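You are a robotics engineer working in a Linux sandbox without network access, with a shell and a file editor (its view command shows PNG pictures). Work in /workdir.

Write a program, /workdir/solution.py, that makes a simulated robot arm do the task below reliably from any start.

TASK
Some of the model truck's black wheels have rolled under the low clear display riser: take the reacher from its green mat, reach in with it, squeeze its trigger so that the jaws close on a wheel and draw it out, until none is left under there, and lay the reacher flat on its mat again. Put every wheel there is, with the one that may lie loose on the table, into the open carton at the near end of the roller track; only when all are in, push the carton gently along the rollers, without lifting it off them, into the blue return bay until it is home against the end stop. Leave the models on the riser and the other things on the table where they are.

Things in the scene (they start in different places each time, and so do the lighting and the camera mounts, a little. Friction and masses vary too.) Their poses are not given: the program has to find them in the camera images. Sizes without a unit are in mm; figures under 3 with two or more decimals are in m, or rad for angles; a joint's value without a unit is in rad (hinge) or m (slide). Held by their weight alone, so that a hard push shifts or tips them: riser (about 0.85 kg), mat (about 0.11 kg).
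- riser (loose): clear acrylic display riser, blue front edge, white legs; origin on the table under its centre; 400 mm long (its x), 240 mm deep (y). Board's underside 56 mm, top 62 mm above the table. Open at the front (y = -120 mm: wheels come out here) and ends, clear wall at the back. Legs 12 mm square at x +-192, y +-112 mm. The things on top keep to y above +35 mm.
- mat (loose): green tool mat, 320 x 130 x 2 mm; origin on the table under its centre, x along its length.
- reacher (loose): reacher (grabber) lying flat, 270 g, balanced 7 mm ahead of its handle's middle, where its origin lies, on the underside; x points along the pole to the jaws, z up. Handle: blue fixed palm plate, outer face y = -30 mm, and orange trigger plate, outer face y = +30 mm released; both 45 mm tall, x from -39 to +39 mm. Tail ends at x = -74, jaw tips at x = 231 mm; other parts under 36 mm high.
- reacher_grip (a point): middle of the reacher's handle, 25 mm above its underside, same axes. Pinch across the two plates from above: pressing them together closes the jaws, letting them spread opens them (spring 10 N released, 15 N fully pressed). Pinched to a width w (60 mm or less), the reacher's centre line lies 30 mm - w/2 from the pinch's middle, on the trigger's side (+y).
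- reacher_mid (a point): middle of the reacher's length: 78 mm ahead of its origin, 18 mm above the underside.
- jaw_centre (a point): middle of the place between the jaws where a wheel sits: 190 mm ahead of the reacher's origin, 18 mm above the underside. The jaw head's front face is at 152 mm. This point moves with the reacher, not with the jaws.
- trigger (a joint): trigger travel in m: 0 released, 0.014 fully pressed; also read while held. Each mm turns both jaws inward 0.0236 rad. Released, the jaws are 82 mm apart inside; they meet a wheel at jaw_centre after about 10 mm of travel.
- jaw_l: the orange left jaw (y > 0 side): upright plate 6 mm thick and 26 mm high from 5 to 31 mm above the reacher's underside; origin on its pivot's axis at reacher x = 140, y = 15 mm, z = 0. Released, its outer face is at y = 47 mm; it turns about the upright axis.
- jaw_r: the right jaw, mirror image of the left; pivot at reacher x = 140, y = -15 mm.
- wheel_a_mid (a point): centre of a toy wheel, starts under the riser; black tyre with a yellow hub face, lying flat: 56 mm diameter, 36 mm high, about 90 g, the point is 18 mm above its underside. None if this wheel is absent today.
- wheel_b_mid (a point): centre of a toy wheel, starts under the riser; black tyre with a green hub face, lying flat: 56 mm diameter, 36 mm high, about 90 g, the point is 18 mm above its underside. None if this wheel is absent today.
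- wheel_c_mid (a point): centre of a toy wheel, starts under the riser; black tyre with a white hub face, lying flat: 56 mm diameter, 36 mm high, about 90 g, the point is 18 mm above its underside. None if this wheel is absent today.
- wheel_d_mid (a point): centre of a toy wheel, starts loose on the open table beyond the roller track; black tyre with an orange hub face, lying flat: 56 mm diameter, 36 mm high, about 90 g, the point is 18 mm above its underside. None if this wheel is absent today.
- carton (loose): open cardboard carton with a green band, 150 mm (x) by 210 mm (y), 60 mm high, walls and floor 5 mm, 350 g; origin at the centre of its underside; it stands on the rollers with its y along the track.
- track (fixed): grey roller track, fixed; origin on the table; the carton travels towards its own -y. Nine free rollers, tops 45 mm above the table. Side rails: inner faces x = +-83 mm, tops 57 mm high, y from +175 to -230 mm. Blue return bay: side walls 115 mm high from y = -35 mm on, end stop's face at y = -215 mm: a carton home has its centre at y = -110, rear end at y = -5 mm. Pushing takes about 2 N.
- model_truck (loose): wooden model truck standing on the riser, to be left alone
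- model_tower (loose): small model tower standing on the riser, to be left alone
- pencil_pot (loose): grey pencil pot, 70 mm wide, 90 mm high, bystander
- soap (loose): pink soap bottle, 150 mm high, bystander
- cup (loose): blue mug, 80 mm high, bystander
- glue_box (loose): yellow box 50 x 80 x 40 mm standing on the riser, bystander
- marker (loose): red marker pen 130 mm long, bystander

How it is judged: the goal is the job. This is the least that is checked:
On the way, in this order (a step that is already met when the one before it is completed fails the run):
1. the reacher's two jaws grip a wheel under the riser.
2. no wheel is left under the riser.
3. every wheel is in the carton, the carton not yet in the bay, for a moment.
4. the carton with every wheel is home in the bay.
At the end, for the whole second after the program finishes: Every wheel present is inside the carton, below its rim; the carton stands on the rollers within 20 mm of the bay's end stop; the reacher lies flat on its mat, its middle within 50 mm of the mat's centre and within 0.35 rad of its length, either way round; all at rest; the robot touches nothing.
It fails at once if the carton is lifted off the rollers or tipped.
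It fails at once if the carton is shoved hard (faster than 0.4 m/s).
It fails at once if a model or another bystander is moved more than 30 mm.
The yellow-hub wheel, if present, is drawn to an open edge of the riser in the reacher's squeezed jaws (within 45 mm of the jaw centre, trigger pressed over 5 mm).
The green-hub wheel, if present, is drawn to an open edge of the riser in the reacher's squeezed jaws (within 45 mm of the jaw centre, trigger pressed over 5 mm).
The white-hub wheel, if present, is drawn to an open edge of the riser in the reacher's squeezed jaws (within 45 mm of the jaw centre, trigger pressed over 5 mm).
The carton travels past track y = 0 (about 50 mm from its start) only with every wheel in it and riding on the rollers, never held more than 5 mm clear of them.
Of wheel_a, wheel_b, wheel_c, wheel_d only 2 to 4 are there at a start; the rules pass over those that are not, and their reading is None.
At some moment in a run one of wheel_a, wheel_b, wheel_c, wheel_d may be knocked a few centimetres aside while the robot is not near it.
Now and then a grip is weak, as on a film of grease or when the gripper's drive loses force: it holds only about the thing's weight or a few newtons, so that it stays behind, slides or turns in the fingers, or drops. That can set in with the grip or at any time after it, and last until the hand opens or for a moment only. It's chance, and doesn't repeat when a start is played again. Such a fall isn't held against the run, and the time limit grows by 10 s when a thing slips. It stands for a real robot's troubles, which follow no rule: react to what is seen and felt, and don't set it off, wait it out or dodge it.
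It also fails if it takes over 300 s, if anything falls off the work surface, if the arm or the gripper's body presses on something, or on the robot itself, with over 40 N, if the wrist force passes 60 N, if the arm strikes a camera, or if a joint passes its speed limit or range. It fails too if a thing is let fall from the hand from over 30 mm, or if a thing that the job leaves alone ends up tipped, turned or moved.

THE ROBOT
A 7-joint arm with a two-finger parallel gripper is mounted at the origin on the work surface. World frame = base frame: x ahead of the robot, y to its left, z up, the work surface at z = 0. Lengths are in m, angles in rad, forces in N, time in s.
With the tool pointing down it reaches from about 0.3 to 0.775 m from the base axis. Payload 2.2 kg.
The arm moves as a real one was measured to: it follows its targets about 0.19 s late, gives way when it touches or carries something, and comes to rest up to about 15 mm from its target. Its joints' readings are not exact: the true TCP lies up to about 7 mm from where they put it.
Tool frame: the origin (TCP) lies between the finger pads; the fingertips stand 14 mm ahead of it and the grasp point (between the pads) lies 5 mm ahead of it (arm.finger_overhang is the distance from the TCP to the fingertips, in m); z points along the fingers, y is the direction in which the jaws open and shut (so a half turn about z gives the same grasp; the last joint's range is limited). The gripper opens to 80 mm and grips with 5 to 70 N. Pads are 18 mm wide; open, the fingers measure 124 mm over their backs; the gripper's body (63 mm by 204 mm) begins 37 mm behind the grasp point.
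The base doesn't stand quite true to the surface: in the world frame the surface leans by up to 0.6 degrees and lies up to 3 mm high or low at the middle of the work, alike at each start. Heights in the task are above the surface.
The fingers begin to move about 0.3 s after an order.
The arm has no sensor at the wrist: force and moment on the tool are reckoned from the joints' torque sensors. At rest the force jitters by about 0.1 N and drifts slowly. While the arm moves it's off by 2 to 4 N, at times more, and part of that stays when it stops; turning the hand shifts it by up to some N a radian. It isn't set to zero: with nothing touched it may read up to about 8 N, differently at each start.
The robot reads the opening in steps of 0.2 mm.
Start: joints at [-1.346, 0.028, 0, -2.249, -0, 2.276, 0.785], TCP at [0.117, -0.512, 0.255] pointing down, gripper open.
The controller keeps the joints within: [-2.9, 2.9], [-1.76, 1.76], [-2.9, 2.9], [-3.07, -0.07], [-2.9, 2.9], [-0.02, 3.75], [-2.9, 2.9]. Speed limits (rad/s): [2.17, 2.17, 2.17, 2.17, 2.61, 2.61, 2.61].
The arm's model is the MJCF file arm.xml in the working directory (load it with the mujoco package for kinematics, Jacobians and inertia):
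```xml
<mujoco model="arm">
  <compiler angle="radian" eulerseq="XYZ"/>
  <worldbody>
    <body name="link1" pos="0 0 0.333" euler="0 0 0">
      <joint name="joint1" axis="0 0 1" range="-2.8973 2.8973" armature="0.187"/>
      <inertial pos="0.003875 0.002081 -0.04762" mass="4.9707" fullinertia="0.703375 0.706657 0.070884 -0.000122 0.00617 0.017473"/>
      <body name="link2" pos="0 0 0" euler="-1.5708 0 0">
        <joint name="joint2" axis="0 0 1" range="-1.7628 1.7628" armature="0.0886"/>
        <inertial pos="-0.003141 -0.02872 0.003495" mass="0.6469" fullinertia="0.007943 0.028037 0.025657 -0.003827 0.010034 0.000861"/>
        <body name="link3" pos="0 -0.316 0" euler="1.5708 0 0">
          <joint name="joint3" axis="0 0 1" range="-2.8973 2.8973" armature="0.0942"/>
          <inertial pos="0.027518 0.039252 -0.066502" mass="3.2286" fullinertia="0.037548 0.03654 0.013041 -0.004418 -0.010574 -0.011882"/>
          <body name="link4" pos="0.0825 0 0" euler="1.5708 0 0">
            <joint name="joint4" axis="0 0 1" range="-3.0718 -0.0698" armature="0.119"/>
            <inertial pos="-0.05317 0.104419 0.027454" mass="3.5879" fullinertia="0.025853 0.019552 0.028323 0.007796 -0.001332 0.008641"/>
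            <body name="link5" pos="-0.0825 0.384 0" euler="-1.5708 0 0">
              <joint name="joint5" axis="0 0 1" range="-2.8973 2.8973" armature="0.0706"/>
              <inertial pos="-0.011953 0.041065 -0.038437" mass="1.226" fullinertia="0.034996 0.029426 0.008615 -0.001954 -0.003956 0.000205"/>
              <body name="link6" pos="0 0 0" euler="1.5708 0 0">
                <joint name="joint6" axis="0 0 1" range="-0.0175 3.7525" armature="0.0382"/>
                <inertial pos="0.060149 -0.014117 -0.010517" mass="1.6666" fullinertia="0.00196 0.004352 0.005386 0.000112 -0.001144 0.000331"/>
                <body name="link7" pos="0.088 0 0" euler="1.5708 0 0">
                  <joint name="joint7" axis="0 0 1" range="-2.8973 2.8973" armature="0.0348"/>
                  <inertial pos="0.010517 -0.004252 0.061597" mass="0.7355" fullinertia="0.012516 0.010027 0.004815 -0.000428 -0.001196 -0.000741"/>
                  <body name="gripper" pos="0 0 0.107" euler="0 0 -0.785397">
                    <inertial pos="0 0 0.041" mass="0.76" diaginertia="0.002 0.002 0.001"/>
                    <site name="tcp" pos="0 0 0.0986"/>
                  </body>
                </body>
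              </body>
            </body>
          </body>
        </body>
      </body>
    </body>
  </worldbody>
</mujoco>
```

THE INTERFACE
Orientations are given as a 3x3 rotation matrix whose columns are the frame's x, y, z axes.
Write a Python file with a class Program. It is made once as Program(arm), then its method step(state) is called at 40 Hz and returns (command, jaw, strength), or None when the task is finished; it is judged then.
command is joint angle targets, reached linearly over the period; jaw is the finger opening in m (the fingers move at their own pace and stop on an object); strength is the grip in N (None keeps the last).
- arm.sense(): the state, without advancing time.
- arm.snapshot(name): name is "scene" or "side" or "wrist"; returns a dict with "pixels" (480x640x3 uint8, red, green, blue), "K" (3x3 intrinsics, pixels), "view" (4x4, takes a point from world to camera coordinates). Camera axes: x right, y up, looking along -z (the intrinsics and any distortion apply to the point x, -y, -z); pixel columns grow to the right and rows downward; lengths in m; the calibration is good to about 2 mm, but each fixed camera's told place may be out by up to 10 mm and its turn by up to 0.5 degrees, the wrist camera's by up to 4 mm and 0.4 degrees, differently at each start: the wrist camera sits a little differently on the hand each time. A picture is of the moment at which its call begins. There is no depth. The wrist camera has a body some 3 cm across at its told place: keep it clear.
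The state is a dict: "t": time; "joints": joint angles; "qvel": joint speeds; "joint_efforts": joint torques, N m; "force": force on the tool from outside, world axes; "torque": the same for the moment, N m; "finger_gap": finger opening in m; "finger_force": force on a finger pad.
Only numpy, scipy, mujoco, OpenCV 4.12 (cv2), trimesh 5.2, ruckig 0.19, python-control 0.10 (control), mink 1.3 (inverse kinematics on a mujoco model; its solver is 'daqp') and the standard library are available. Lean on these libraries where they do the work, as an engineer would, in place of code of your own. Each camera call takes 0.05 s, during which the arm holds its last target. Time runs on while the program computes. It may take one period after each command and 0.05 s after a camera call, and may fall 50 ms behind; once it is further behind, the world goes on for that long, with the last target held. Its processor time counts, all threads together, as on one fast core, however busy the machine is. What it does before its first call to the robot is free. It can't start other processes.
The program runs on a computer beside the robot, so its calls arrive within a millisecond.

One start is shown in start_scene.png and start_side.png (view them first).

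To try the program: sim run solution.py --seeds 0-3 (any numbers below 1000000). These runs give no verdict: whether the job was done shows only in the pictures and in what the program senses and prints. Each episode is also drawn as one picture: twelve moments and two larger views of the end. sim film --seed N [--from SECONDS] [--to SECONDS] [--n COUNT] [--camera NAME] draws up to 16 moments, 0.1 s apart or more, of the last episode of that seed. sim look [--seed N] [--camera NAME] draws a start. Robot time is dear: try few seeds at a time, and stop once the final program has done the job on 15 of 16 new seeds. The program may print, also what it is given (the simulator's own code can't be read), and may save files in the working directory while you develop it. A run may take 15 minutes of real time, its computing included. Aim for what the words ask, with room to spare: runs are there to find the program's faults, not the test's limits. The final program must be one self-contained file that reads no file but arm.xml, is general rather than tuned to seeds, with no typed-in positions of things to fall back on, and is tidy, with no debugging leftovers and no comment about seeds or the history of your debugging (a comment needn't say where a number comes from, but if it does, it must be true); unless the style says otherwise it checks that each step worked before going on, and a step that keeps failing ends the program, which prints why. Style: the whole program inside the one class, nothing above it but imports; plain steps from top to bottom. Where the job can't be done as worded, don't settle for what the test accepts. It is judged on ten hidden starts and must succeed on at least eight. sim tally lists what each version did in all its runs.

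View /workdir/start_scene.png

View /workdir/start_side.png

```bash
cd /workdir; ls -la; sim --help; nproc; python -V; sim tally
```

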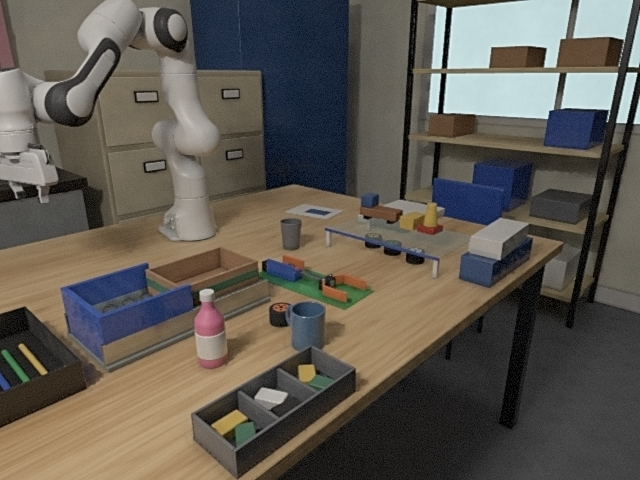

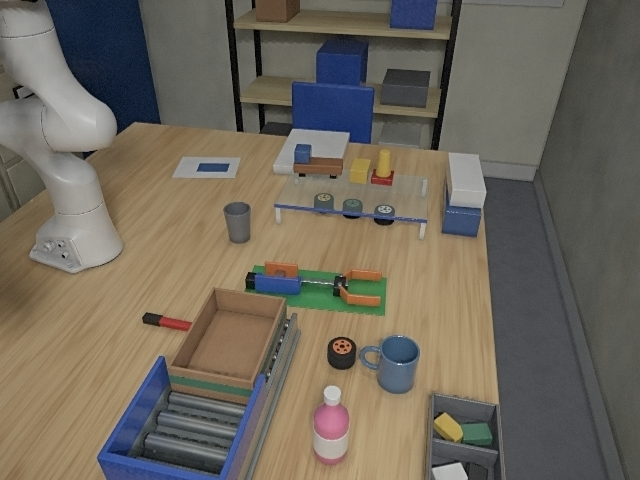

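```text
total 904
drwxr-xr-x  3 agent agent   4096 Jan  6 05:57 .
drwxr-xr-x 23 root  root    4096 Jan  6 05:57 ..
-rw-r--r--  1 agent agent   2543 Jan  1  1970 arm.xml
drwxr-xr-x  2 agent agent   4096 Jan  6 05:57 pics
-rw-r--r--  1 agent agent 492533 Jan  1  1970 start_scene.png
-rw-r--r--  1 agent agent 410599 Jan  1  1970 start_side.png
usage: sim [-h] {run,look,film,tally} ...

positional arguments:
  {run,look,film,tally}

options:
  -h, --help            show this help message and exit
4
Python 3.13.15
no runs yet
```

```bash
cd /workdir; sim run --help; sim look --help; sim film --help; ls pics; for s in 1 2 3 4 5 6; do sim look --seed $s --camera side; done; ls pics; pip list 2>/dev/null
```

```text
usage: sim run [-h] [--seeds SEEDS] [--film] program

positional arguments:
  program

options:
  -h, --help     show this help message and exit
  --seeds SEEDS
  --film
usage: sim look [-h] [--seed SEED] [--camera CAMERA]

options:
  -h, --help       show this help message and exit
  --seed SEED
  --camera CAMERA
usage: sim film [-h] [--seed SEED] [--from START] [--to STOP] [--n N]
                [--camera CAMERA]

options:
  -h, --help       show this help message and exit
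  --seed SEED
  --from START
  --to STOP
  --n N
  --camera CAMERA
picture: /workdir/pics/look_1.png
picture: /workdir/pics/look_2.png
picture: /workdir/pics/look_3.png
picture: /workdir/pics/look_4.png
picture: /workdir/pics/look_5.png
picture: /workdir/pics/look_6.png
look_1.png
look_2.png
look_3.png
look_4.png
look_5.png
look_6.png
```

```bash
cd /workdir; python -c "
import cv2,numpy as np
ims=[cv2.imread(f'pics/look_{i}.png') for i in range(1,7)]
print(ims[0].shape)
cv2.imwrite('pics/m.png',np.vstack([np.hstack(ims[:3]),np.hstack(ims[3:])]))"
```

View /workdir/pics/m.png

```text
(480, 640, 3)
```

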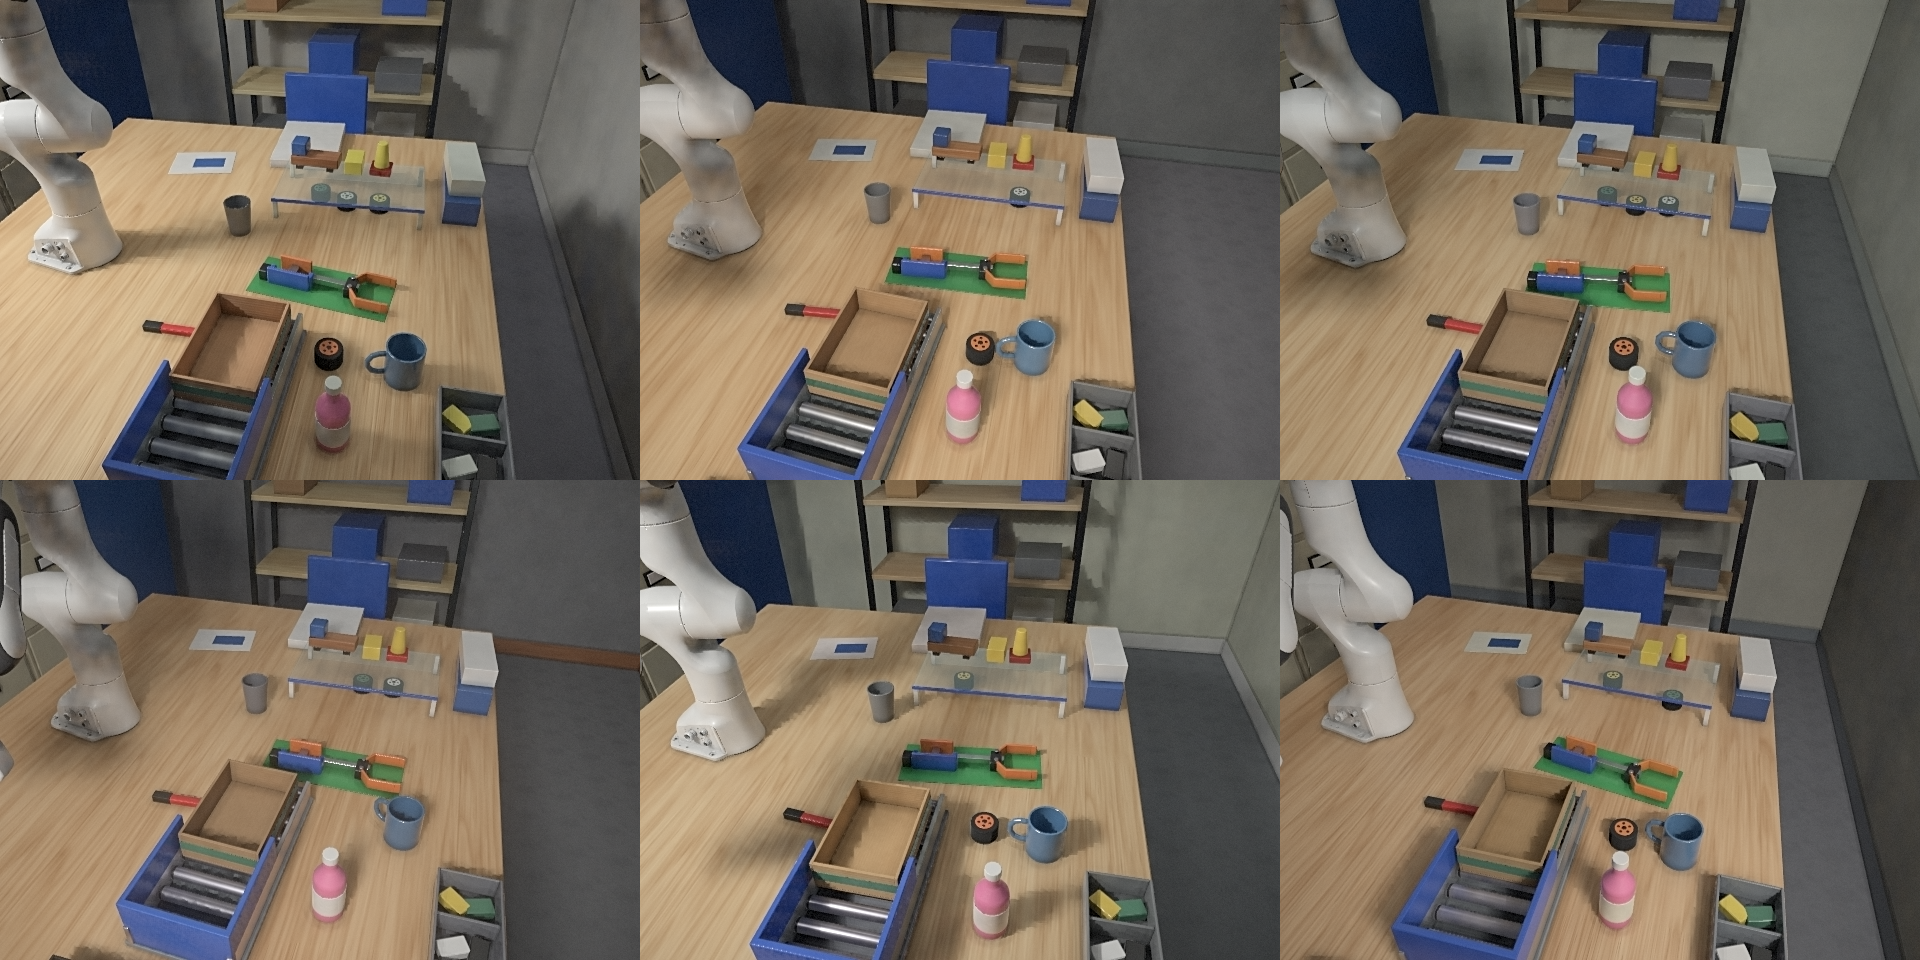

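```bash
cd /workdir; mkdir -p d; cat > ex0.py <<'E'
import numpy as np, pickle
class Program:
    def __init__(s,arm):
        s.arm=arm
    def step(s,st):
        d={n:s.arm.snapshot(n) for n in ('scene','side','wrist')}
        d['st']=st
        print(st, [a for a in dir(s.arm) if a[0]!='_'], s.arm.finger_overhang)
        for n in ('scene','side','wrist'): print(n,d[n].keys(),d[n]['K'],np.linalg.inv(d[n]['view']), {k:v for k,v in d[n].items() if k not in('pixels','K','view')})
        pickle.dump(d,open('d/ex0.pkl','wb'))
        return None
E
sim run ex0.py --seeds 1
```

```text
seed 1: ran (1.45 s)
  peaks (forces smoothed over 0.04 s; joint_speed as a share of its limit): {'wrist_N': 0.07, 'joint_speed': 0.0}
  printed:
    {'t': 0.0, 'joints': array([-1.34609510e+00,  3.12895149e-02,  1.10589138e-04, -2.24976667e+00,
            7.73420873e-06,  2.27597672e+00,  7.85388474e-01]), 'qvel': array([-0.00266029, -0.00043547,  0.00309852,  0.00258565,  0.0021202 ,
            0.00243593,  0.00101888]), 'joint_efforts': array([  0.20069415, -30.15923986,   0.29623008,  21.10115557,
             0.52298892,   2.26125502,   0.06562228]), 'force': array([-0.14508192, -2.20833538, -0.59569355]), 'torque': array([-0.0076155 , -0.00652443,  0.00072387]), 'finger_force': 0.0, 'finger_gap': 0.0804} ['PlanningError', 'finger_overhang', 'sense', 'snapshot'] 0.0136
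    scene dict_keys(['pixels', 'K', 'view']) [[464.70998912   0.         318.2789565 ]
     [  0.         464.70998912 246.38157172]
     [  0.           0.           1.        ]] [[ 0.73406996 -0.24316334  0.63404486  1.34900034]
     [ 0.67892797  0.24344766 -0.69266878 -0.85576039]
     [ 0.01407492  0.93893814  0.343798    0.49172231]
     [ 0.          0.          0.          1.        ]] {}
    side dict_keys(['pixels', 'K', 'view']) [[503.35107955   0.         308.46232133]
     [  0.         503.35107955 249.36573675]
     [  0.           0.           1.        ]] [[ 0.97904903 -0.10722218  0.17310804  0.75248824]
     [ 0.2025694   0.59930041 -0.77447056 -0.87028468]
     [-0.0207033   0.79331105  0.60846442  0.75850276]
     [ 0.          0.          0.          1.        ]] {}
    wrist dict_keys(['pixels', 'K', 'view']) [[468.35203525   0.         317.98290414]
     [  0.         468.35203525 236.21639929]
     [  0.           0.           1.        ]] [[-9.74836072e-01  2.10286803e-01  7.39871130e-02  1.51126463e-01]
     [-2.22922147e-01 -9.20454486e-01 -3.21044010e-01 -5.76531861e-01]
     [ 5.90451739e-04 -3.29458647e-01  9.44169821e-01  3.31112168e-01]
     [ 0.00000000e+00  0.00000000e+00  0.00000000e+00  1.00000000e+00]] {}
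1 run
```

```bash
cd /workdir; cat > t.py <<'E'
import pickle,numpy as np,cv2
d=pickle.load(open('d/ex0.pkl','rb'))
def bp(s,u,v,z):
    T=np.linalg.inv(s['view']);K=s['K']
    r=T[:3,:3]@np.array([(u-K[0,2])/K[0,0],-(v-K[1,2])/K[1,1],-1]);return (T[:3,3]+r*(z-T[2,3])/r[2]).round(3)
s=d['side']
for n,p in dict(rl=(273,200,.06),rr=(424,212,.06),w1=(321,188,.036),w2=(347,196,.036),w3=(380,199,.036),pot=(237,200,.09),m1=(247,289,0),m2=(388,320,0),m3=(397,282,0),wd=(329,347,.036),cup=(405,345,.08),soap=(333,383,.15),c1=(217,295,.105),c2=(291,304,.105),c3=(262,385,.105),c4=(172,370,.105),box=(447,205,.05),box2=(448,180,.1)).items(): print(n,bp(s,*p))
cv2.imwrite('pics/m.png',np.hstack([d[n]['pixels'][...,::-1] for n in ('scene','side','wrist')]))
E
python t.py
```

View /workdir/pics/m.png

```text
rl [0.419 0.211 0.06 ]
rr [0.808 0.22  0.06 ]
w1 [0.524 0.332 0.036]
w2 [0.602 0.302 0.036]
w3 [0.692 0.302 0.036]
pot [0.344 0.149 0.09 ]
m1 [ 0.43  -0.073  0.   ]
m2 [ 0.749 -0.112  0.   ]
m3 [0.759 0.011 0.   ]
wd [ 0.646 -0.239  0.036]
cup [ 0.784 -0.248  0.08 ]
soap [ 0.681 -0.406  0.15 ]
c1 [ 0.423 -0.21   0.105]
c2 [ 0.568 -0.209  0.105]
c3 [ 0.566 -0.397  0.105]
c4 [ 0.412 -0.396  0.105]
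box [0.866 0.279 0.05 ]
box2 [0.861 0.321 0.1  ]
```

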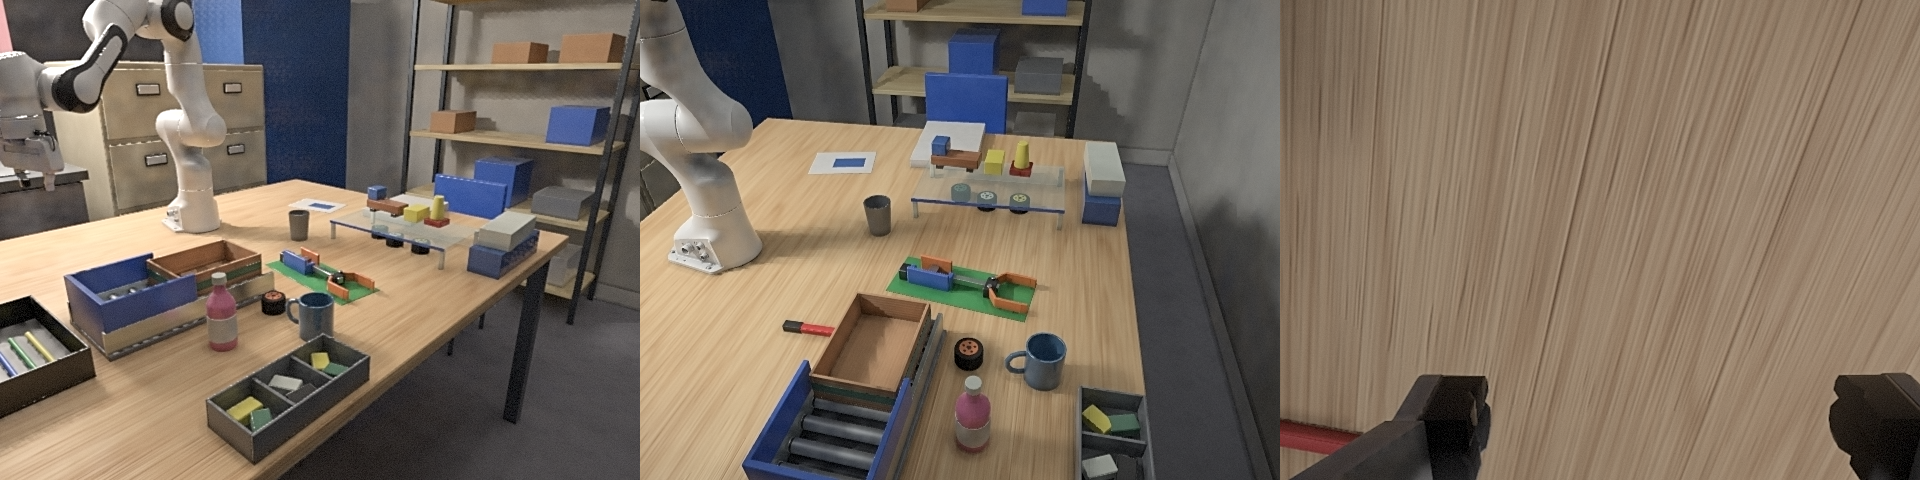

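```bash
cd /workdir; cat > ex1.py <<'E'
import numpy as np, pickle, mujoco, mink, time
from scipy.spatial.transform import Rotation as Rot
class Program:
    def __init__(s,arm):
        s.arm=arm; s.m=mujoco.MjModel.from_xml_path('arm.xml'); s.cfg=mink.Configuration(s.m); s.d=mujoco.MjData(s.m)
        s.task=mink.FrameTask('tcp','site',1,1,lm_damping=1e-6); s.post=mink.PostureTask(s.m,cost=[0,0,.02,0,0,0,0]); s.post.set_target(np.zeros(7))
        s.g=s.run(); s.log=[]; s.shots=[]; s.jaw=.08
    def step(s,st):
        s.st=st
        q=next(s.g,None)
        if q is None:
            pickle.dump((s.log,s.shots),open('d/ex1.pkl','wb'));return None
        s.log.append((st,q.copy()))
        return q,s.jaw,20
    def fk(s,q):
        s.d.qpos[:]=q;mujoco.mj_kinematics(s.m,s.d);R=s.d.site_xmat[0].reshape(3,3);return np.r_[s.d.site_xpos[0],np.arctan2(R[1,0],R[0,0])]
    def ik(s,p):
        R=Rot.from_euler('xz',[np.pi,p[3]]).as_matrix()
        s.task.set_target(mink.SE3.from_rotation_and_translation(mink.SO3.from_matrix(R),p[:3]))
        for _ in range(2): s.cfg.integrate_inplace(mink.solve_ik(s.cfg,[s.task,s.post],1,'daqp',1e-6),1)
        return s.cfg.q
    def move(s,p,T,w=1.0):
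        p=np.array(p,float);n=int(T*40)
        for i in range(1,n+1):
            u=i/n;yield s.ik(s.p+(p-s.p)*(10*u**3-15*u**4+6*u**5))
        s.p=p
        for i in range(int(w*40)): yield s.cfg.q
    def shot(s,n='wrist'):
        d=s.arm.snapshot(n);d['q']=s.st['joints'];d['name']=n;s.shots.append(d);print(n,s.p,(s.fk(s.st['joints'])-s.p).round(4),s.st['force'].round(1))
    def run(s):
        s.cfg.update(s.st['joints']);s.p=s.fk(s.st['joints']);s.shot('side');s.shot('scene')
        for p,T in [([.48,-.35,.40,0],3),([.6,-.25,.3,0],2),([.6,-.04,.35,0],2),([.5,-.05,.15,0],2),([.5,-.05,.3,1.57],2),([.6,.3,.3,1.57],2),([.6,.3,.3,0],2),([.6,.25,.2,1.57],2),([.6,0.0,.12,1.57],2),([.6,0.13,.12,1.57],3)]:
            yield from s.move(p,T); s.shot()
        s.shot('side');s.shot('scene')
E
sim run ex1.py --seeds 1; python -c "
import pickle,cv2,numpy as np
l,sh=pickle.load(open('d/ex1.pkl','rb'))
im=[s['pixels'][...,::-1] for s in sh[2:]]
cv2.imwrite('pics/m.png',np.vstack([np.hstack(im[i:i+3]) for i in (0,3)]));cv2.imwrite('pics/m2.png',np.vstack([np.hstack(im[i:i+3]) for i in (6,9)]))"
```

View /workdir/pics/m.png

View /workdir/pics/m2.png

```text
seed 1: ran (34.0 s)
  peaks (forces smoothed over 0.04 s; joint_speed as a share of its limit): {'wrist_N': 0.99, 'joint_speed': 0.58}
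  printed:
    side [ 0.11686894 -0.51104562  0.25239107 -1.34598124] [0. 0. 0. 0.] [-0.1 -2.2 -0.6]
    scene [ 0.11686894 -0.51104562  0.25239107 -1.34598124] [0. 0. 0. 0.] [-0.1 -2.2 -0.6]
    wrist [ 0.48 -0.35  0.4   0.  ] [-0.0012  0.0013 -0.0059 -0.0138] [ 0.8  4.3 -1.1]
    wrist [ 0.6  -0.25  0.3   0.  ] [-0.0063  0.002  -0.0039  0.0115] [ 1.7  3.6 -0.4]
    wrist [ 0.6  -0.04  0.35  0.  ] [ 0.008  -0.0011 -0.0076  0.0117] [ 1.4  3.4 -0.2]
    wrist [ 0.5  -0.05  0.15  0.  ] [-0.0009  0.0042 -0.0022 -0.0114] [1.2 3.2 1.2]
    wrist [ 0.5  -0.05  0.3   1.57] [ 0.0029  0.0034 -0.0092 -0.0112] [-4.6  5.  -1.4]
    wrist [0.6  0.3  0.3  1.57] [-0.0013 -0.0018 -0.0053  0.0115] [-3.5  4.1 -0.7]
    wrist [0.6 0.3 0.3 0. ] [-0.0017 -0.002  -0.0055  0.0113] [ 1.4  3.5 -0.3]
    wrist [0.6  0.25 0.2  1.57] [-0.0021  0.0017 -0.0019 -0.0131] [-3.   5.8  0.3]
    wrist [0.6  0.   0.12 1.57] [-0.0014  0.0012 -0.0015 -0.0136] [-3.1  5.5 -0. ]
    wrist [0.6  0.13 0.12 1.57] [-0.0046 -0.0041 -0.002   0.0099] [-5.3  4.9 -0.2]
    side [0.6  0.13 0.12 1.57] [-0.0046 -0.0041 -0.002   0.0099] [-5.3  4.9 -0.2]
    scene [0.6  0.13 0.12 1.57] [-0.0046 -0.0041 -0.002   0.0099] [-5.3  4.9 -0.2]
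seed 1 drawn, picture: /workdir/pics/film_2_1.png
1 run
```

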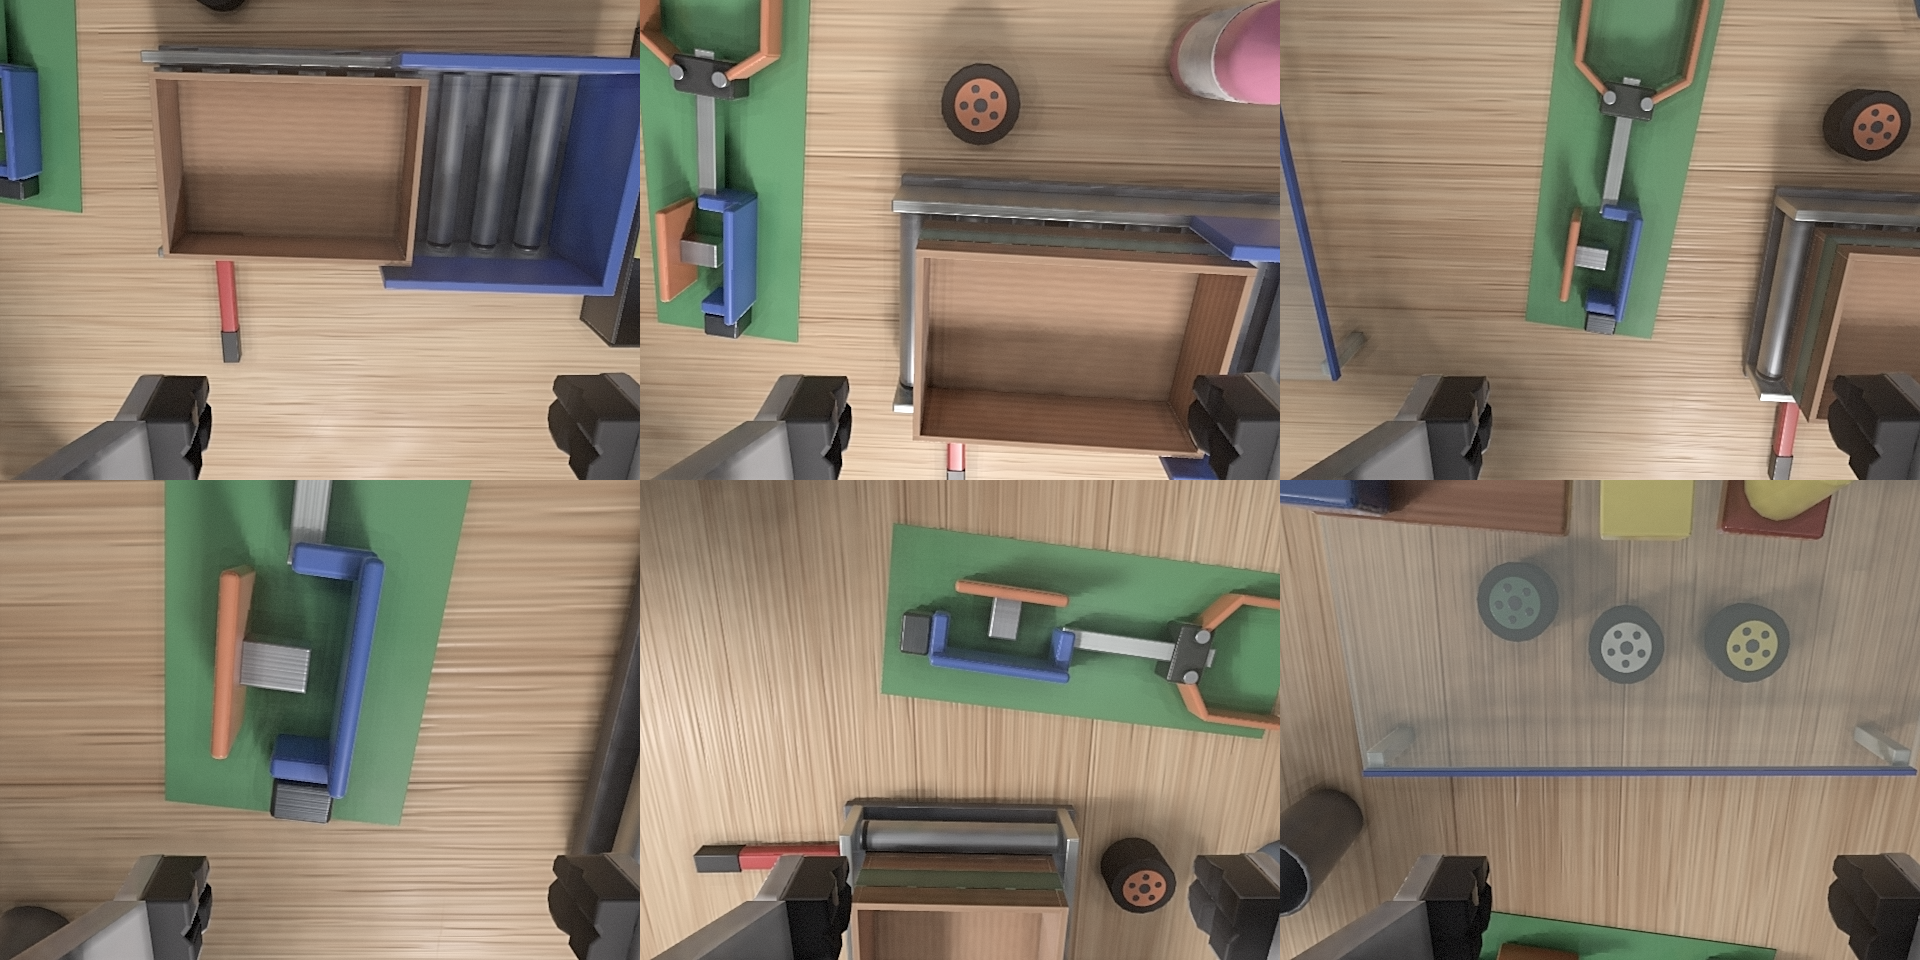

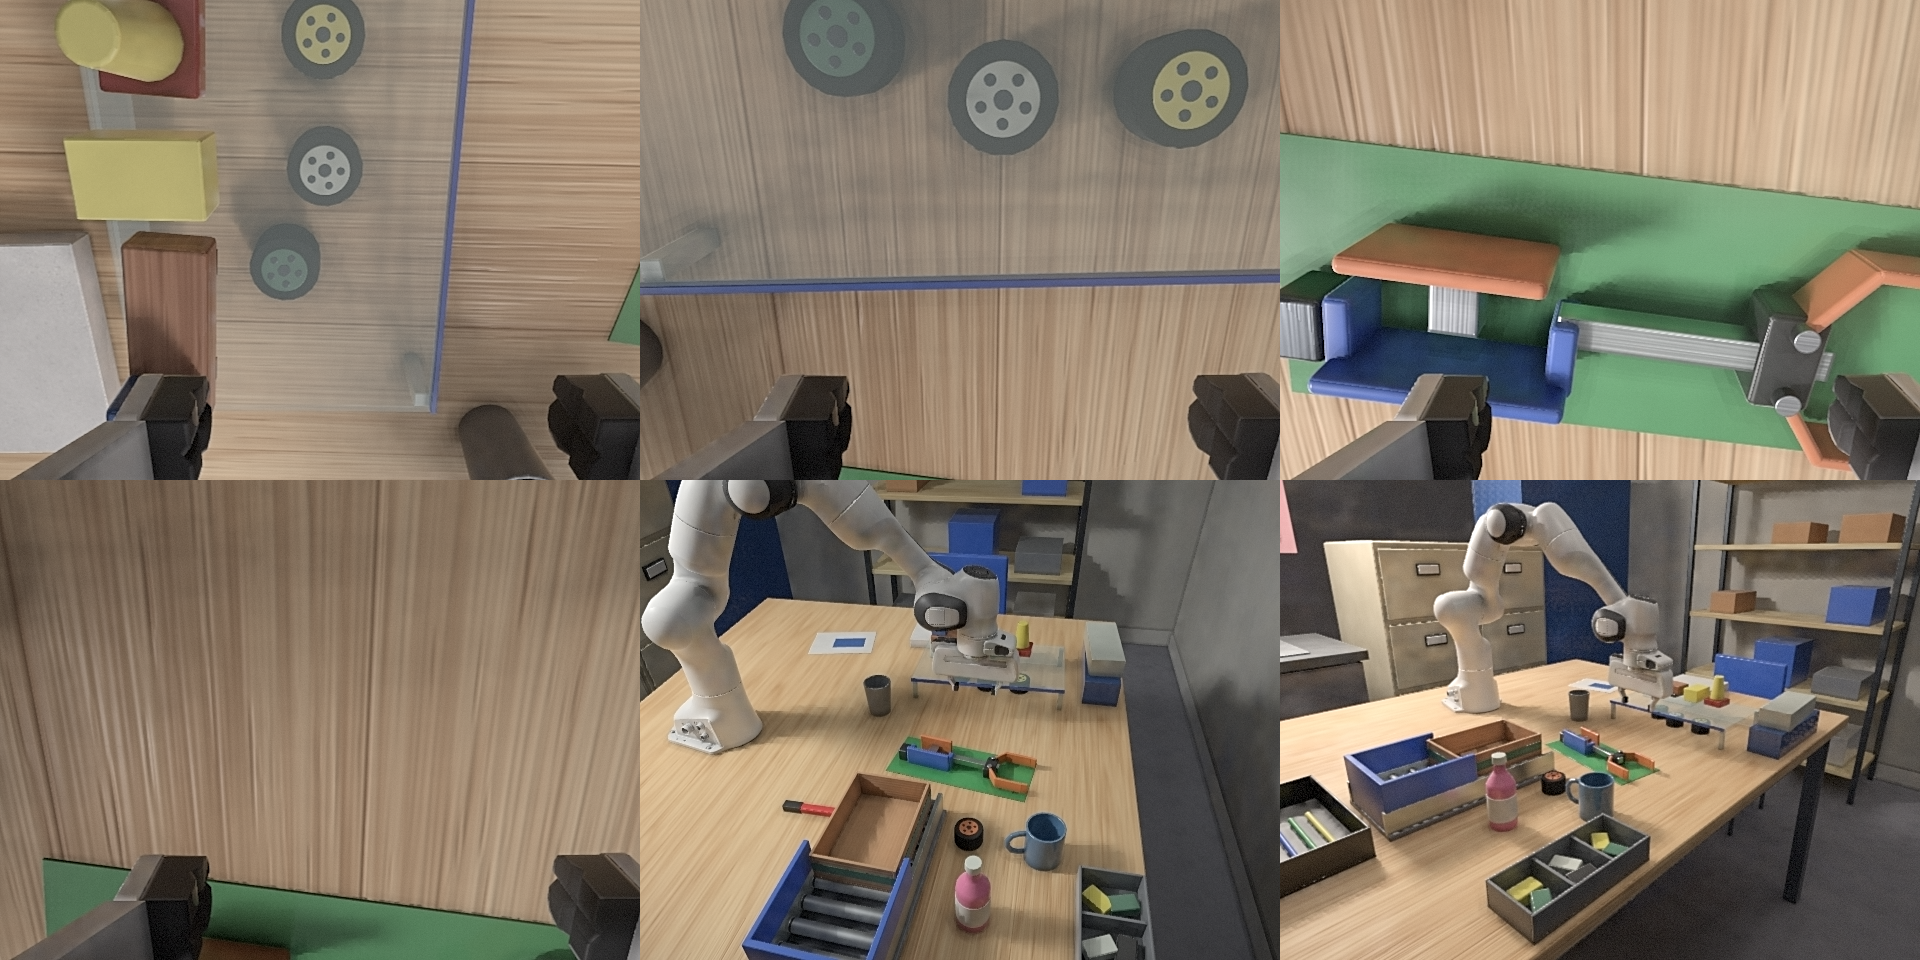

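```bash
cd /workdir; cat > u.py <<'E'
import pickle,numpy as np,cv2,mujoco
np.set_printoptions(precision=4,suppress=True,linewidth=170)
m=mujoco.MjModel.from_xml_path('arm.xml');D=mujoco.MjData(m)
def fk(q):
    D.qpos[:]=q;mujoco.mj_kinematics(m,D);T=np.eye(4);T[:3,:3]=D.site_xmat[0].reshape(3,3);T[:3,3]=D.site_xpos[0];return T
def bp(s,u,v,z):
    T=np.linalg.inv(s['view']);K=s['K']
    r=T[:3,:3]@np.array([(u-K[0,2])/K[0,0],-(v-K[1,2])/K[1,1],-1]);return (T[:3,3]+r*(z-T[2,3])/r[2])
def tri(obs):
    A=0;b=0;L=[]
    for s,u,v in obs:
        o=np.linalg.inv(s['view'])[:3,3];r=bp(s,u,v,0)-o;r/=np.linalg.norm(r);P=np.eye(3)-np.outer(r,r);A=A+P;b=b+P@o;L.append((P,o))
    x=np.linalg.solve(A,b);return x,np.array([np.linalg.norm(P@(x-o)) for P,o in L])
def ortho(s,z,x0,x1,y0,y1,r=.001):
    P=s['K']@np.diag([1,-1,-1])@s['view'][:3]
    H=P@np.array([[r,0,x0],[0,-r,y1],[0,0,z],[0,0,1]])
    return cv2.warpPerspective(s['pixels'],H,(int((x1-x0)/r),int((y1-y0)/r)),flags=cv2.WARP_INVERSE_MAP|cv2.INTER_LINEAR)
E
cat > t.py <<'E'
from u import *
l,sh=pickle.load(open('d/ex1.pkl','rb'))
w=sh[2:]
for s in w[:10]: print((np.linalg.inv(fk(s['q']))@np.linalg.inv(s['view']))[:3].ravel())
for n,o in dict(white=[(w[5],346,167),(w[6],325,170),(w[7],363,100)],yel=[(w[5],472,165),(w[6],323,34),(w[7],552,90)],gr=[(w[5],235,123),(w[6],284,269),(w[7],197,35)],d=[(w[1],340,105),(w[2],597,127),(w[4],504,408)],mat=[(w[1],158,341),(w[2],372,338),(w[3],400,344),(w[4],242,213)],mat2=[(w[2],246,320),(w[3],165,320),(w[4],254,44)]).items():
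    print(n,tri(o))
    for s,u,v in o: print('   ',bp(s,u,v,.002 if 'mat' in n else .036))
q=np.array([a['joints'] for a,b in l]);c=np.array([b for a,b in l]);t=np.array([a['t'] for a,b in l])
import importlib.util;print(importlib.util.find_spec('matplotlib'))
cd=np.array([np.interp(t-.19,t,c[:,j]) for j in range(7)]).T
for i in range(0,520,8): print(round(t[i],2),(q[i]-cd[i])*1000,(fk(q[i])-fk(cd[i]))[:3,3]*1000,l[i][0]['force'].round(1))
E
python t.py
```

```text
[ 0.      0.9458  0.3247  0.0711  1.      0.0002 -0.0006 -0.0188 -0.0006  0.3247 -0.9458 -0.0791]
[ 0.0001  0.9458  0.3247  0.0711  1.      0.0001 -0.0006 -0.0188 -0.0006  0.3247 -0.9458 -0.0791]
[-0.0001  0.9458  0.3246  0.0711  1.      0.0003 -0.0005 -0.0187 -0.0006  0.3246 -0.9458 -0.0791]
[-0.      0.9458  0.3247  0.0711  1.      0.0002 -0.0006 -0.0188 -0.0006  0.3247 -0.9458 -0.0791]
[-0.0001  0.9458  0.3247  0.071   1.      0.0003 -0.0005 -0.0188 -0.0005  0.3247 -0.9458 -0.0791]
[-0.      0.9458  0.3247  0.0711  1.      0.0002 -0.0006 -0.0188 -0.0006  0.3247 -0.9458 -0.0791]
[ 0.      0.9458  0.3247  0.0711  1.      0.0002 -0.0006 -0.0188 -0.0006  0.3247 -0.9458 -0.0791]
[ 0.      0.9458  0.3247  0.0711  1.      0.0002 -0.0005 -0.0188 -0.0006  0.3247 -0.9458 -0.0791]
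[-0.      0.9458  0.3247  0.0711  1.      0.0002 -0.0006 -0.0188 -0.0006  0.3247 -0.9458 -0.0791]
[-0.      0.9458  0.3246  0.0711  1.      0.0002 -0.0006 -0.0188 -0.0006  0.3246 -0.9458 -0.0791]
white (array([0.6021, 0.3098, 0.0294]), array([0.0031, 0.0034, 0.0023]))
    [0.6021 0.3079 0.036 ]
    [0.6053 0.3127 0.036 ]
    [0.5994 0.3104 0.036 ]
yel (array([0.6952, 0.3128, 0.031 ]), array([0.0035, 0.003 , 0.0017]))
    [0.6936 0.3102 0.036 ]
    [0.6963 0.3155 0.036 ]
    [0.6913 0.3139 0.036 ]
gr (array([0.5227, 0.341 , 0.0338]), array([0.0029, 0.0042, 0.0032]))
    [0.5231 0.3382 0.036 ]
    [0.5271 0.3434 0.036 ]
    [0.5199 0.3412 0.036 ]
d (array([ 0.6418, -0.2426,  0.0428]), array([0.0012, 0.0019, 0.0018]))
    [ 0.6409 -0.2417  0.036 ]
    [ 0.6431 -0.2467  0.036 ]
    [ 0.6436 -0.2493  0.036 ]
mat (array([ 0.4226, -0.0784, -0.0033]), array([0.0003, 0.0021, 0.0059, 0.0039]))
    [ 0.4262 -0.0809  0.002 ]
    [ 0.4268 -0.0795  0.002 ]
    [ 0.4259 -0.0714  0.002 ]
    [ 0.4231 -0.081   0.002 ]
mat2 (array([0.444 , 0.05  , 0.0048]), array([0.0036, 0.0057, 0.0051]))
    [0.446  0.0484 0.002 ]
    [0.4424 0.0571 0.002 ]
    [0.4401 0.0466 0.002 ]
0.0 [-0.1186  2.211   0.1106  4.0874  0.0174 -6.9558 -0.0117] [-0.0021 -0.0009 -0.0008] [-0.1 -2.2 -0.6]
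0.3 [-0.124   2.4438  0.1551  2.7913 -0.0039 -7.0023  0.0627] [-0.1043  0.529  -0.6862] [ 0.1 -0.9 -0.5]
0.5 [-2.6656  4.5267  0.0875  1.9083 -0.0033 -5.6125  2.5714] [-1.4884  0.4468 -2.0351] [-0.1 -1.3 -0.2]
0.7 [-5.3142 12.8765  0.437   3.9188  0.0037  0.7444 10.7467] [-2.3154 -1.2586 -4.9729] [-1.1 -2.7 -1.8]
0.9 [-6.8036 26.592   1.4541  6.559   0.0131 14.8544 15.7229] [-1.7112 -4.2255 -9.723 ] [-0.  -1.2 -0.3]
1.1 [-8.3775 31.6588  2.7715  6.0555  0.0568 23.9298 20.0506] [ -1.1128  -5.795  -11.6822] [ 0.5 -1.9 -1.7]
1.3 [-9.7728 26.0672  4.1913 -2.0016  0.0033 27.778  24.4909] [ -1.2834  -4.4222 -11.9081] [ 0.2 -0.8  0.1]
1.5 [-10.6238  18.6413   5.4044  -9.5907  -0.0206  29.6153  28.5318] [ -1.4841  -3.0189 -11.3452] [ 0.9 -0.3 -1.4]
1.7 [-11.078   11.9429   6.332  -16.1523   0.0223  31.2155  31.6872] [ -1.6927  -1.9588 -10.8663] [ 1.  -0.3 -1. ]
1.9 [-10.8294  -0.6684   6.9166 -27.0039   0.0512  32.548   33.7308] [-2.8246  0.2384 -9.3066] [ 2.7  0.  -1.2]
2.1 [ -9.7631 -20.2629   7.1033 -41.774   -0.0165  32.9648  34.5453] [-5.2279  3.4941 -5.7462] [ 1.7  1.8 -0.7]
2.3 [ -8.728  -27.3767   7.1433 -48.8539   0.0057  34.7328  33.6689] [-6.1294  4.5097 -4.8743] [ 1.3  2.3 -0.3]
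2.5 [ -7.8488 -25.8164   7.1622 -49.4141   0.0572  35.8375  31.2534] [-5.6142  4.1807 -5.6712] [ 1.   2.8 -1.3]
2.7 [ -6.8209 -21.813    7.1641 -45.714   -0.0131  34.8959  27.7714] [-4.3695  3.6001 -6.0935] [ 1.1  3.9 -0.7]
2.9 [ -6.1681 -16.9192   7.1057 -39.6244   0.0292  32.5813  23.5434] [-2.9931  2.8581 -6.1374] [ 0.4  3.9 -1. ]
3.1 [ -6.1167 -12.1342   7.138  -33.1125   0.0475  30.0637  19.0662] [-1.8086  2.009  -6.0263] [ 0.5  3.8 -0.8]
3.3 [ -6.3851  -9.1426   7.1411 -29.0197   0.0016  28.3399  15.6215] [-1.2264  1.3748 -5.9827] [ 1.   3.1 -0.6]
3.5 [ -6.4326  -8.8452   7.1384 -28.4851   0.0131  27.9344  14.745 ] [-1.1892  1.313  -5.9384] [ 1.   3.8 -0.6]
3.7 [ -6.4085  -8.8547   7.1145 -28.4049   0.0658  27.8613  14.6005] [-1.1805  1.3179 -5.9009] [ 1.2  3.9 -0.9]
3.9 [ -6.3735  -8.7979   7.1217 -28.4236   0.0155  27.8377  14.6045] [-1.1756  1.3347 -5.9456] [ 0.9  4.2 -0.9]
4.1 [ -6.3913  -8.8489   7.13   -28.3923   0.0222  27.8415  14.5618] [-1.1739  1.3279 -5.9   ] [ 0.8  4.3 -1.1]
4.35 [ -6.4335  -8.8436   7.1189 -28.3913  -0.0207  27.8012  14.5135] [-1.2031  1.3012 -5.9062] [ 0.6  4.5 -1. ]
4.55 [ -8.1562  -9.5936   7.1053 -27.5252  -0.0188  24.9482  11.1189] [-2.1641  0.7196 -5.2939] [ 1.   4.  -0.9]
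4.75 [-11.0535 -11.2753   7.1646 -24.409    0.0133  12.6652  -3.7884] [-4.7072  0.4104 -3.8567] [1.4 3.1 0.8]
4.95 [-12.9029 -13.4245   7.1563 -20.6624  -0.0196  -7.0455 -14.7481] [-8.084   1.1499 -2.4161] [ 1.3  2.4 -1. ]
5.15 [-12.3594 -15.1826   7.1287 -21.0417   0.0134 -10.6576 -16.4383] [-8.7858  1.5408 -1.7039] [0.7 3.3 0.2]
5.35 [-11.2051 -16.8706   7.1697 -25.2447   0.0013  -9.0089 -16.2729] [-9.2738  2.1459 -2.3088] [ 1.4  2.1 -0.4]
5.55 [-10.0096 -17.4764   7.1392 -27.8099   0.0082  -7.9425 -15.5181] [-9.5139  2.5825 -2.7991] [ 1.2  3.5 -0.7]
5.75 [ -8.7467 -15.9705   7.106  -27.7155   0.0126  -7.5343 -14.5143] [-9.1872  2.8872 -3.4484] [ 2.2  2.9 -0.5]
5.95 [ -7.8209 -12.439    7.1629 -24.6729   0.0617  -7.9984 -13.4887] [-8.3154  2.9556 -4.1897] [ 0.7  3.8 -1. ]
6.15 [ -7.4751  -8.3487   7.1395 -19.9504   0.0223  -9.2222 -12.7684] [-7.2845  2.646  -4.6821] [ 0.6  3.7 -0.8]
6.35 [ -7.8026  -6.4704   7.148  -16.6476  -0.0055  -9.8    -12.6   ] [-6.6     2.1201 -4.4047] [-0.3  3.5 -1. ]
6.55 [ -7.8427  -6.5002   7.1476 -15.6263   0.0374  -9.7548 -12.5178] [-6.3066  1.9749 -3.9086] [ 1.3  3.7 -0.8]
6.75 [ -7.7796  -6.49     7.1264 -15.5973   0.0001  -9.756  -12.4848] [-6.2905  1.9919 -3.9019] [ 1.3  3.8 -0.6]
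6.95 [ -7.8005  -6.4459   7.1139 -15.5812  -0.0216  -9.7774 -12.5115] [-6.3008  1.9699 -3.9247] [ 1.7  4.  -0.6]
7.15 [ -7.8087  -6.48     7.1057 -15.6157   0.0242  -9.7581 -12.466 ] [-6.3073  1.9685 -3.917 ] [ 1.7  3.6 -0.4]
7.4 [ -7.8377  -6.4408   7.1242 -15.5464   0.0043  -9.752  -12.4846] [-6.2917  1.9508 -3.9097] [ 1.6  3.5 -0.4]
7.6 [ -9.993   -2.5103   7.1536 -11.5061   0.0182  -9.8717 -13.8753] [-5.8271  0.253  -4.5814] [ 1.3  3.4 -0.8]
7.8 [-12.5582  14.1472   7.1368   5.371    0.0156 -10.0113 -16.083 ] [-2.1642 -3.0691 -7.4639] [ 1.2  2.5 -0.6]
8.0 [-13.0117  36.668    7.1564  31.602   -0.0077  -8.8369 -16.977 ] [ 5.097  -5.949  -9.4588] [ 1.7  2.6 -1.3]
8.2 [-12.2729  44.673    7.1623  40.8948  -0.0065  -3.9654 -17.2243] [ 9.2722 -6.2696 -9.397 ] [ 1.1  3.2 -0.9]
8.4 [-11.0047  42.4343   7.1105  36.8164   0.0026   5.4231 -16.8363] [10.8159 -5.1127 -8.6153] [ 1.8  3.5 -0.9]
8.6 [ -9.6504  37.43     7.1477  29.5172   0.004   10.8072 -16.1165] [10.4517 -3.4167 -8.1227] [ 1.2  4.2 -0.5]
8.8 [ -8.4639  32.5792   7.1434  23.5006   0.0391  12.3948 -15.0636] [ 9.4025 -1.986  -7.6487] [ 1.2  3.1 -0.2]
9.0 [ -7.6083  29.2797   7.1078  19.5823   0.0335  13.2459 -13.7802] [ 8.6018 -1.0931 -7.3271] [ 1.5  3.4 -0.5]
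9.2 [ -7.4843  28.0149   7.1741  17.8808   0.0126  13.6599 -12.9124] [ 8.2379 -0.8318 -7.2987] [1.8 3.6 0.2]
9.4 [ -8.0416  28.0124   7.0983  17.4564   0.0311  13.7704 -12.7055] [ 8.1181 -1.1921 -7.4854] [ 1.   3.9 -0.9]
9.6 [ -8.0484  28.0343   7.0914  17.1438  -0.0085  13.7743 -12.5785] [ 8.0286 -1.2001 -7.6462] [ 1.5  3.7 -0.4]
9.8 [ -7.9764  28.0116   7.1239  17.1776   0.0331  13.7839 -12.5812] [ 8.0448 -1.1314 -7.6155] [ 0.9  3.8 -0.1]
10.0 [ -8.0147  28.0056   7.121   17.1397   0.0442  13.7546 -12.5992] [ 8.0263 -1.1537 -7.6323] [ 0.9  3.6 -0.5]
10.2 [ -7.952   28.0256   7.158   17.1421  -0.0027  13.7339 -12.5642] [ 8.0265 -1.1002 -7.6452] [ 1.4  3.4 -0.2]
10.45 [ -8.0279  28.0234   7.1182  17.1296   0.0159  13.6628 -12.5939] [ 8.0036 -1.1661 -7.6558] [ 1.6  3.6 -0.1]
10.65 [ -7.6466  29.8699   7.1181  21.9877  -0.0083   5.8968 -12.2219] [ 7.8203 -0.9236 -7.1441] [ 1.8  3.6 -0.1]
10.85 [ -5.9584  34.5737   7.1697  37.6978   0.0122 -22.3883 -10.5457] [ 6.7027  0.2106 -4.9547] [1.9 4.  0.2]
11.05 [ -2.6842  40.2109   6.7022  49.7185   0.0365 -32.5443  -7.239 ] [ 8.6008  1.741  -3.4871] [2.3 3.4 0.7]
11.25 [  0.5609  44.2439   5.068   54.0813  -0.0109 -34.3055  -2.3527] [10.0101  2.4932 -3.9818] [ 2.1  3.7 -0.6]
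11.45 [  1.1241  43.4799   4.8236  51.3762   0.0113 -33.4142   3.573 ] [ 9.5975  2.5732 -4.7999] [2.8 3.3 0.3]
11.65 [  1.5907  31.6311   4.8827  39.048   -0.0223 -32.0964   9.713 ] [ 6.3744  2.9852 -3.6534] [ 2.2  2.7 -1. ]
11.85 [  2.3364  14.6265   4.8324  23.4116  -0.0099 -31.1657  15.0589] [ 2.2959  3.6013 -1.1243] [ 1.6  3.2 -0.1]
12.05 [  2.9076   8.1345   4.8263  14.5679   0.0239 -28.442   18.5417] [-0.0238  4.0467 -1.1069] [1.5 3.  0. ]
12.25 [  2.9539   8.2116   4.8876  11.3028   0.0006 -25.5632  19.2434] [-0.9606  4.1688 -2.1634] [ 1.6  3.2 -0.3]
12.45 [  2.9998   8.1063   4.8584  10.6389   0.0123 -24.2859  19.3103] [-0.9931  4.1778 -2.2514] [1.4 2.8 0.7]
12.65 [  2.9562   8.1345   4.8616  10.6262   0.0294 -23.9293  19.2415] [-0.9325  4.1528 -2.2403] [1.3 3.4 1.2]
12.85 [  2.9719   8.1106   4.8683  10.6809   0.0063 -23.9113  19.3098] [-0.8972  4.1599 -2.2069] [1.3 3.5 1.2]
13.05 [  2.9867   8.1006   4.8631  10.6898   0.0026 -23.8412  19.2854] [-0.8762  4.1625 -2.1928] [1.2 3.2 1.2]
```

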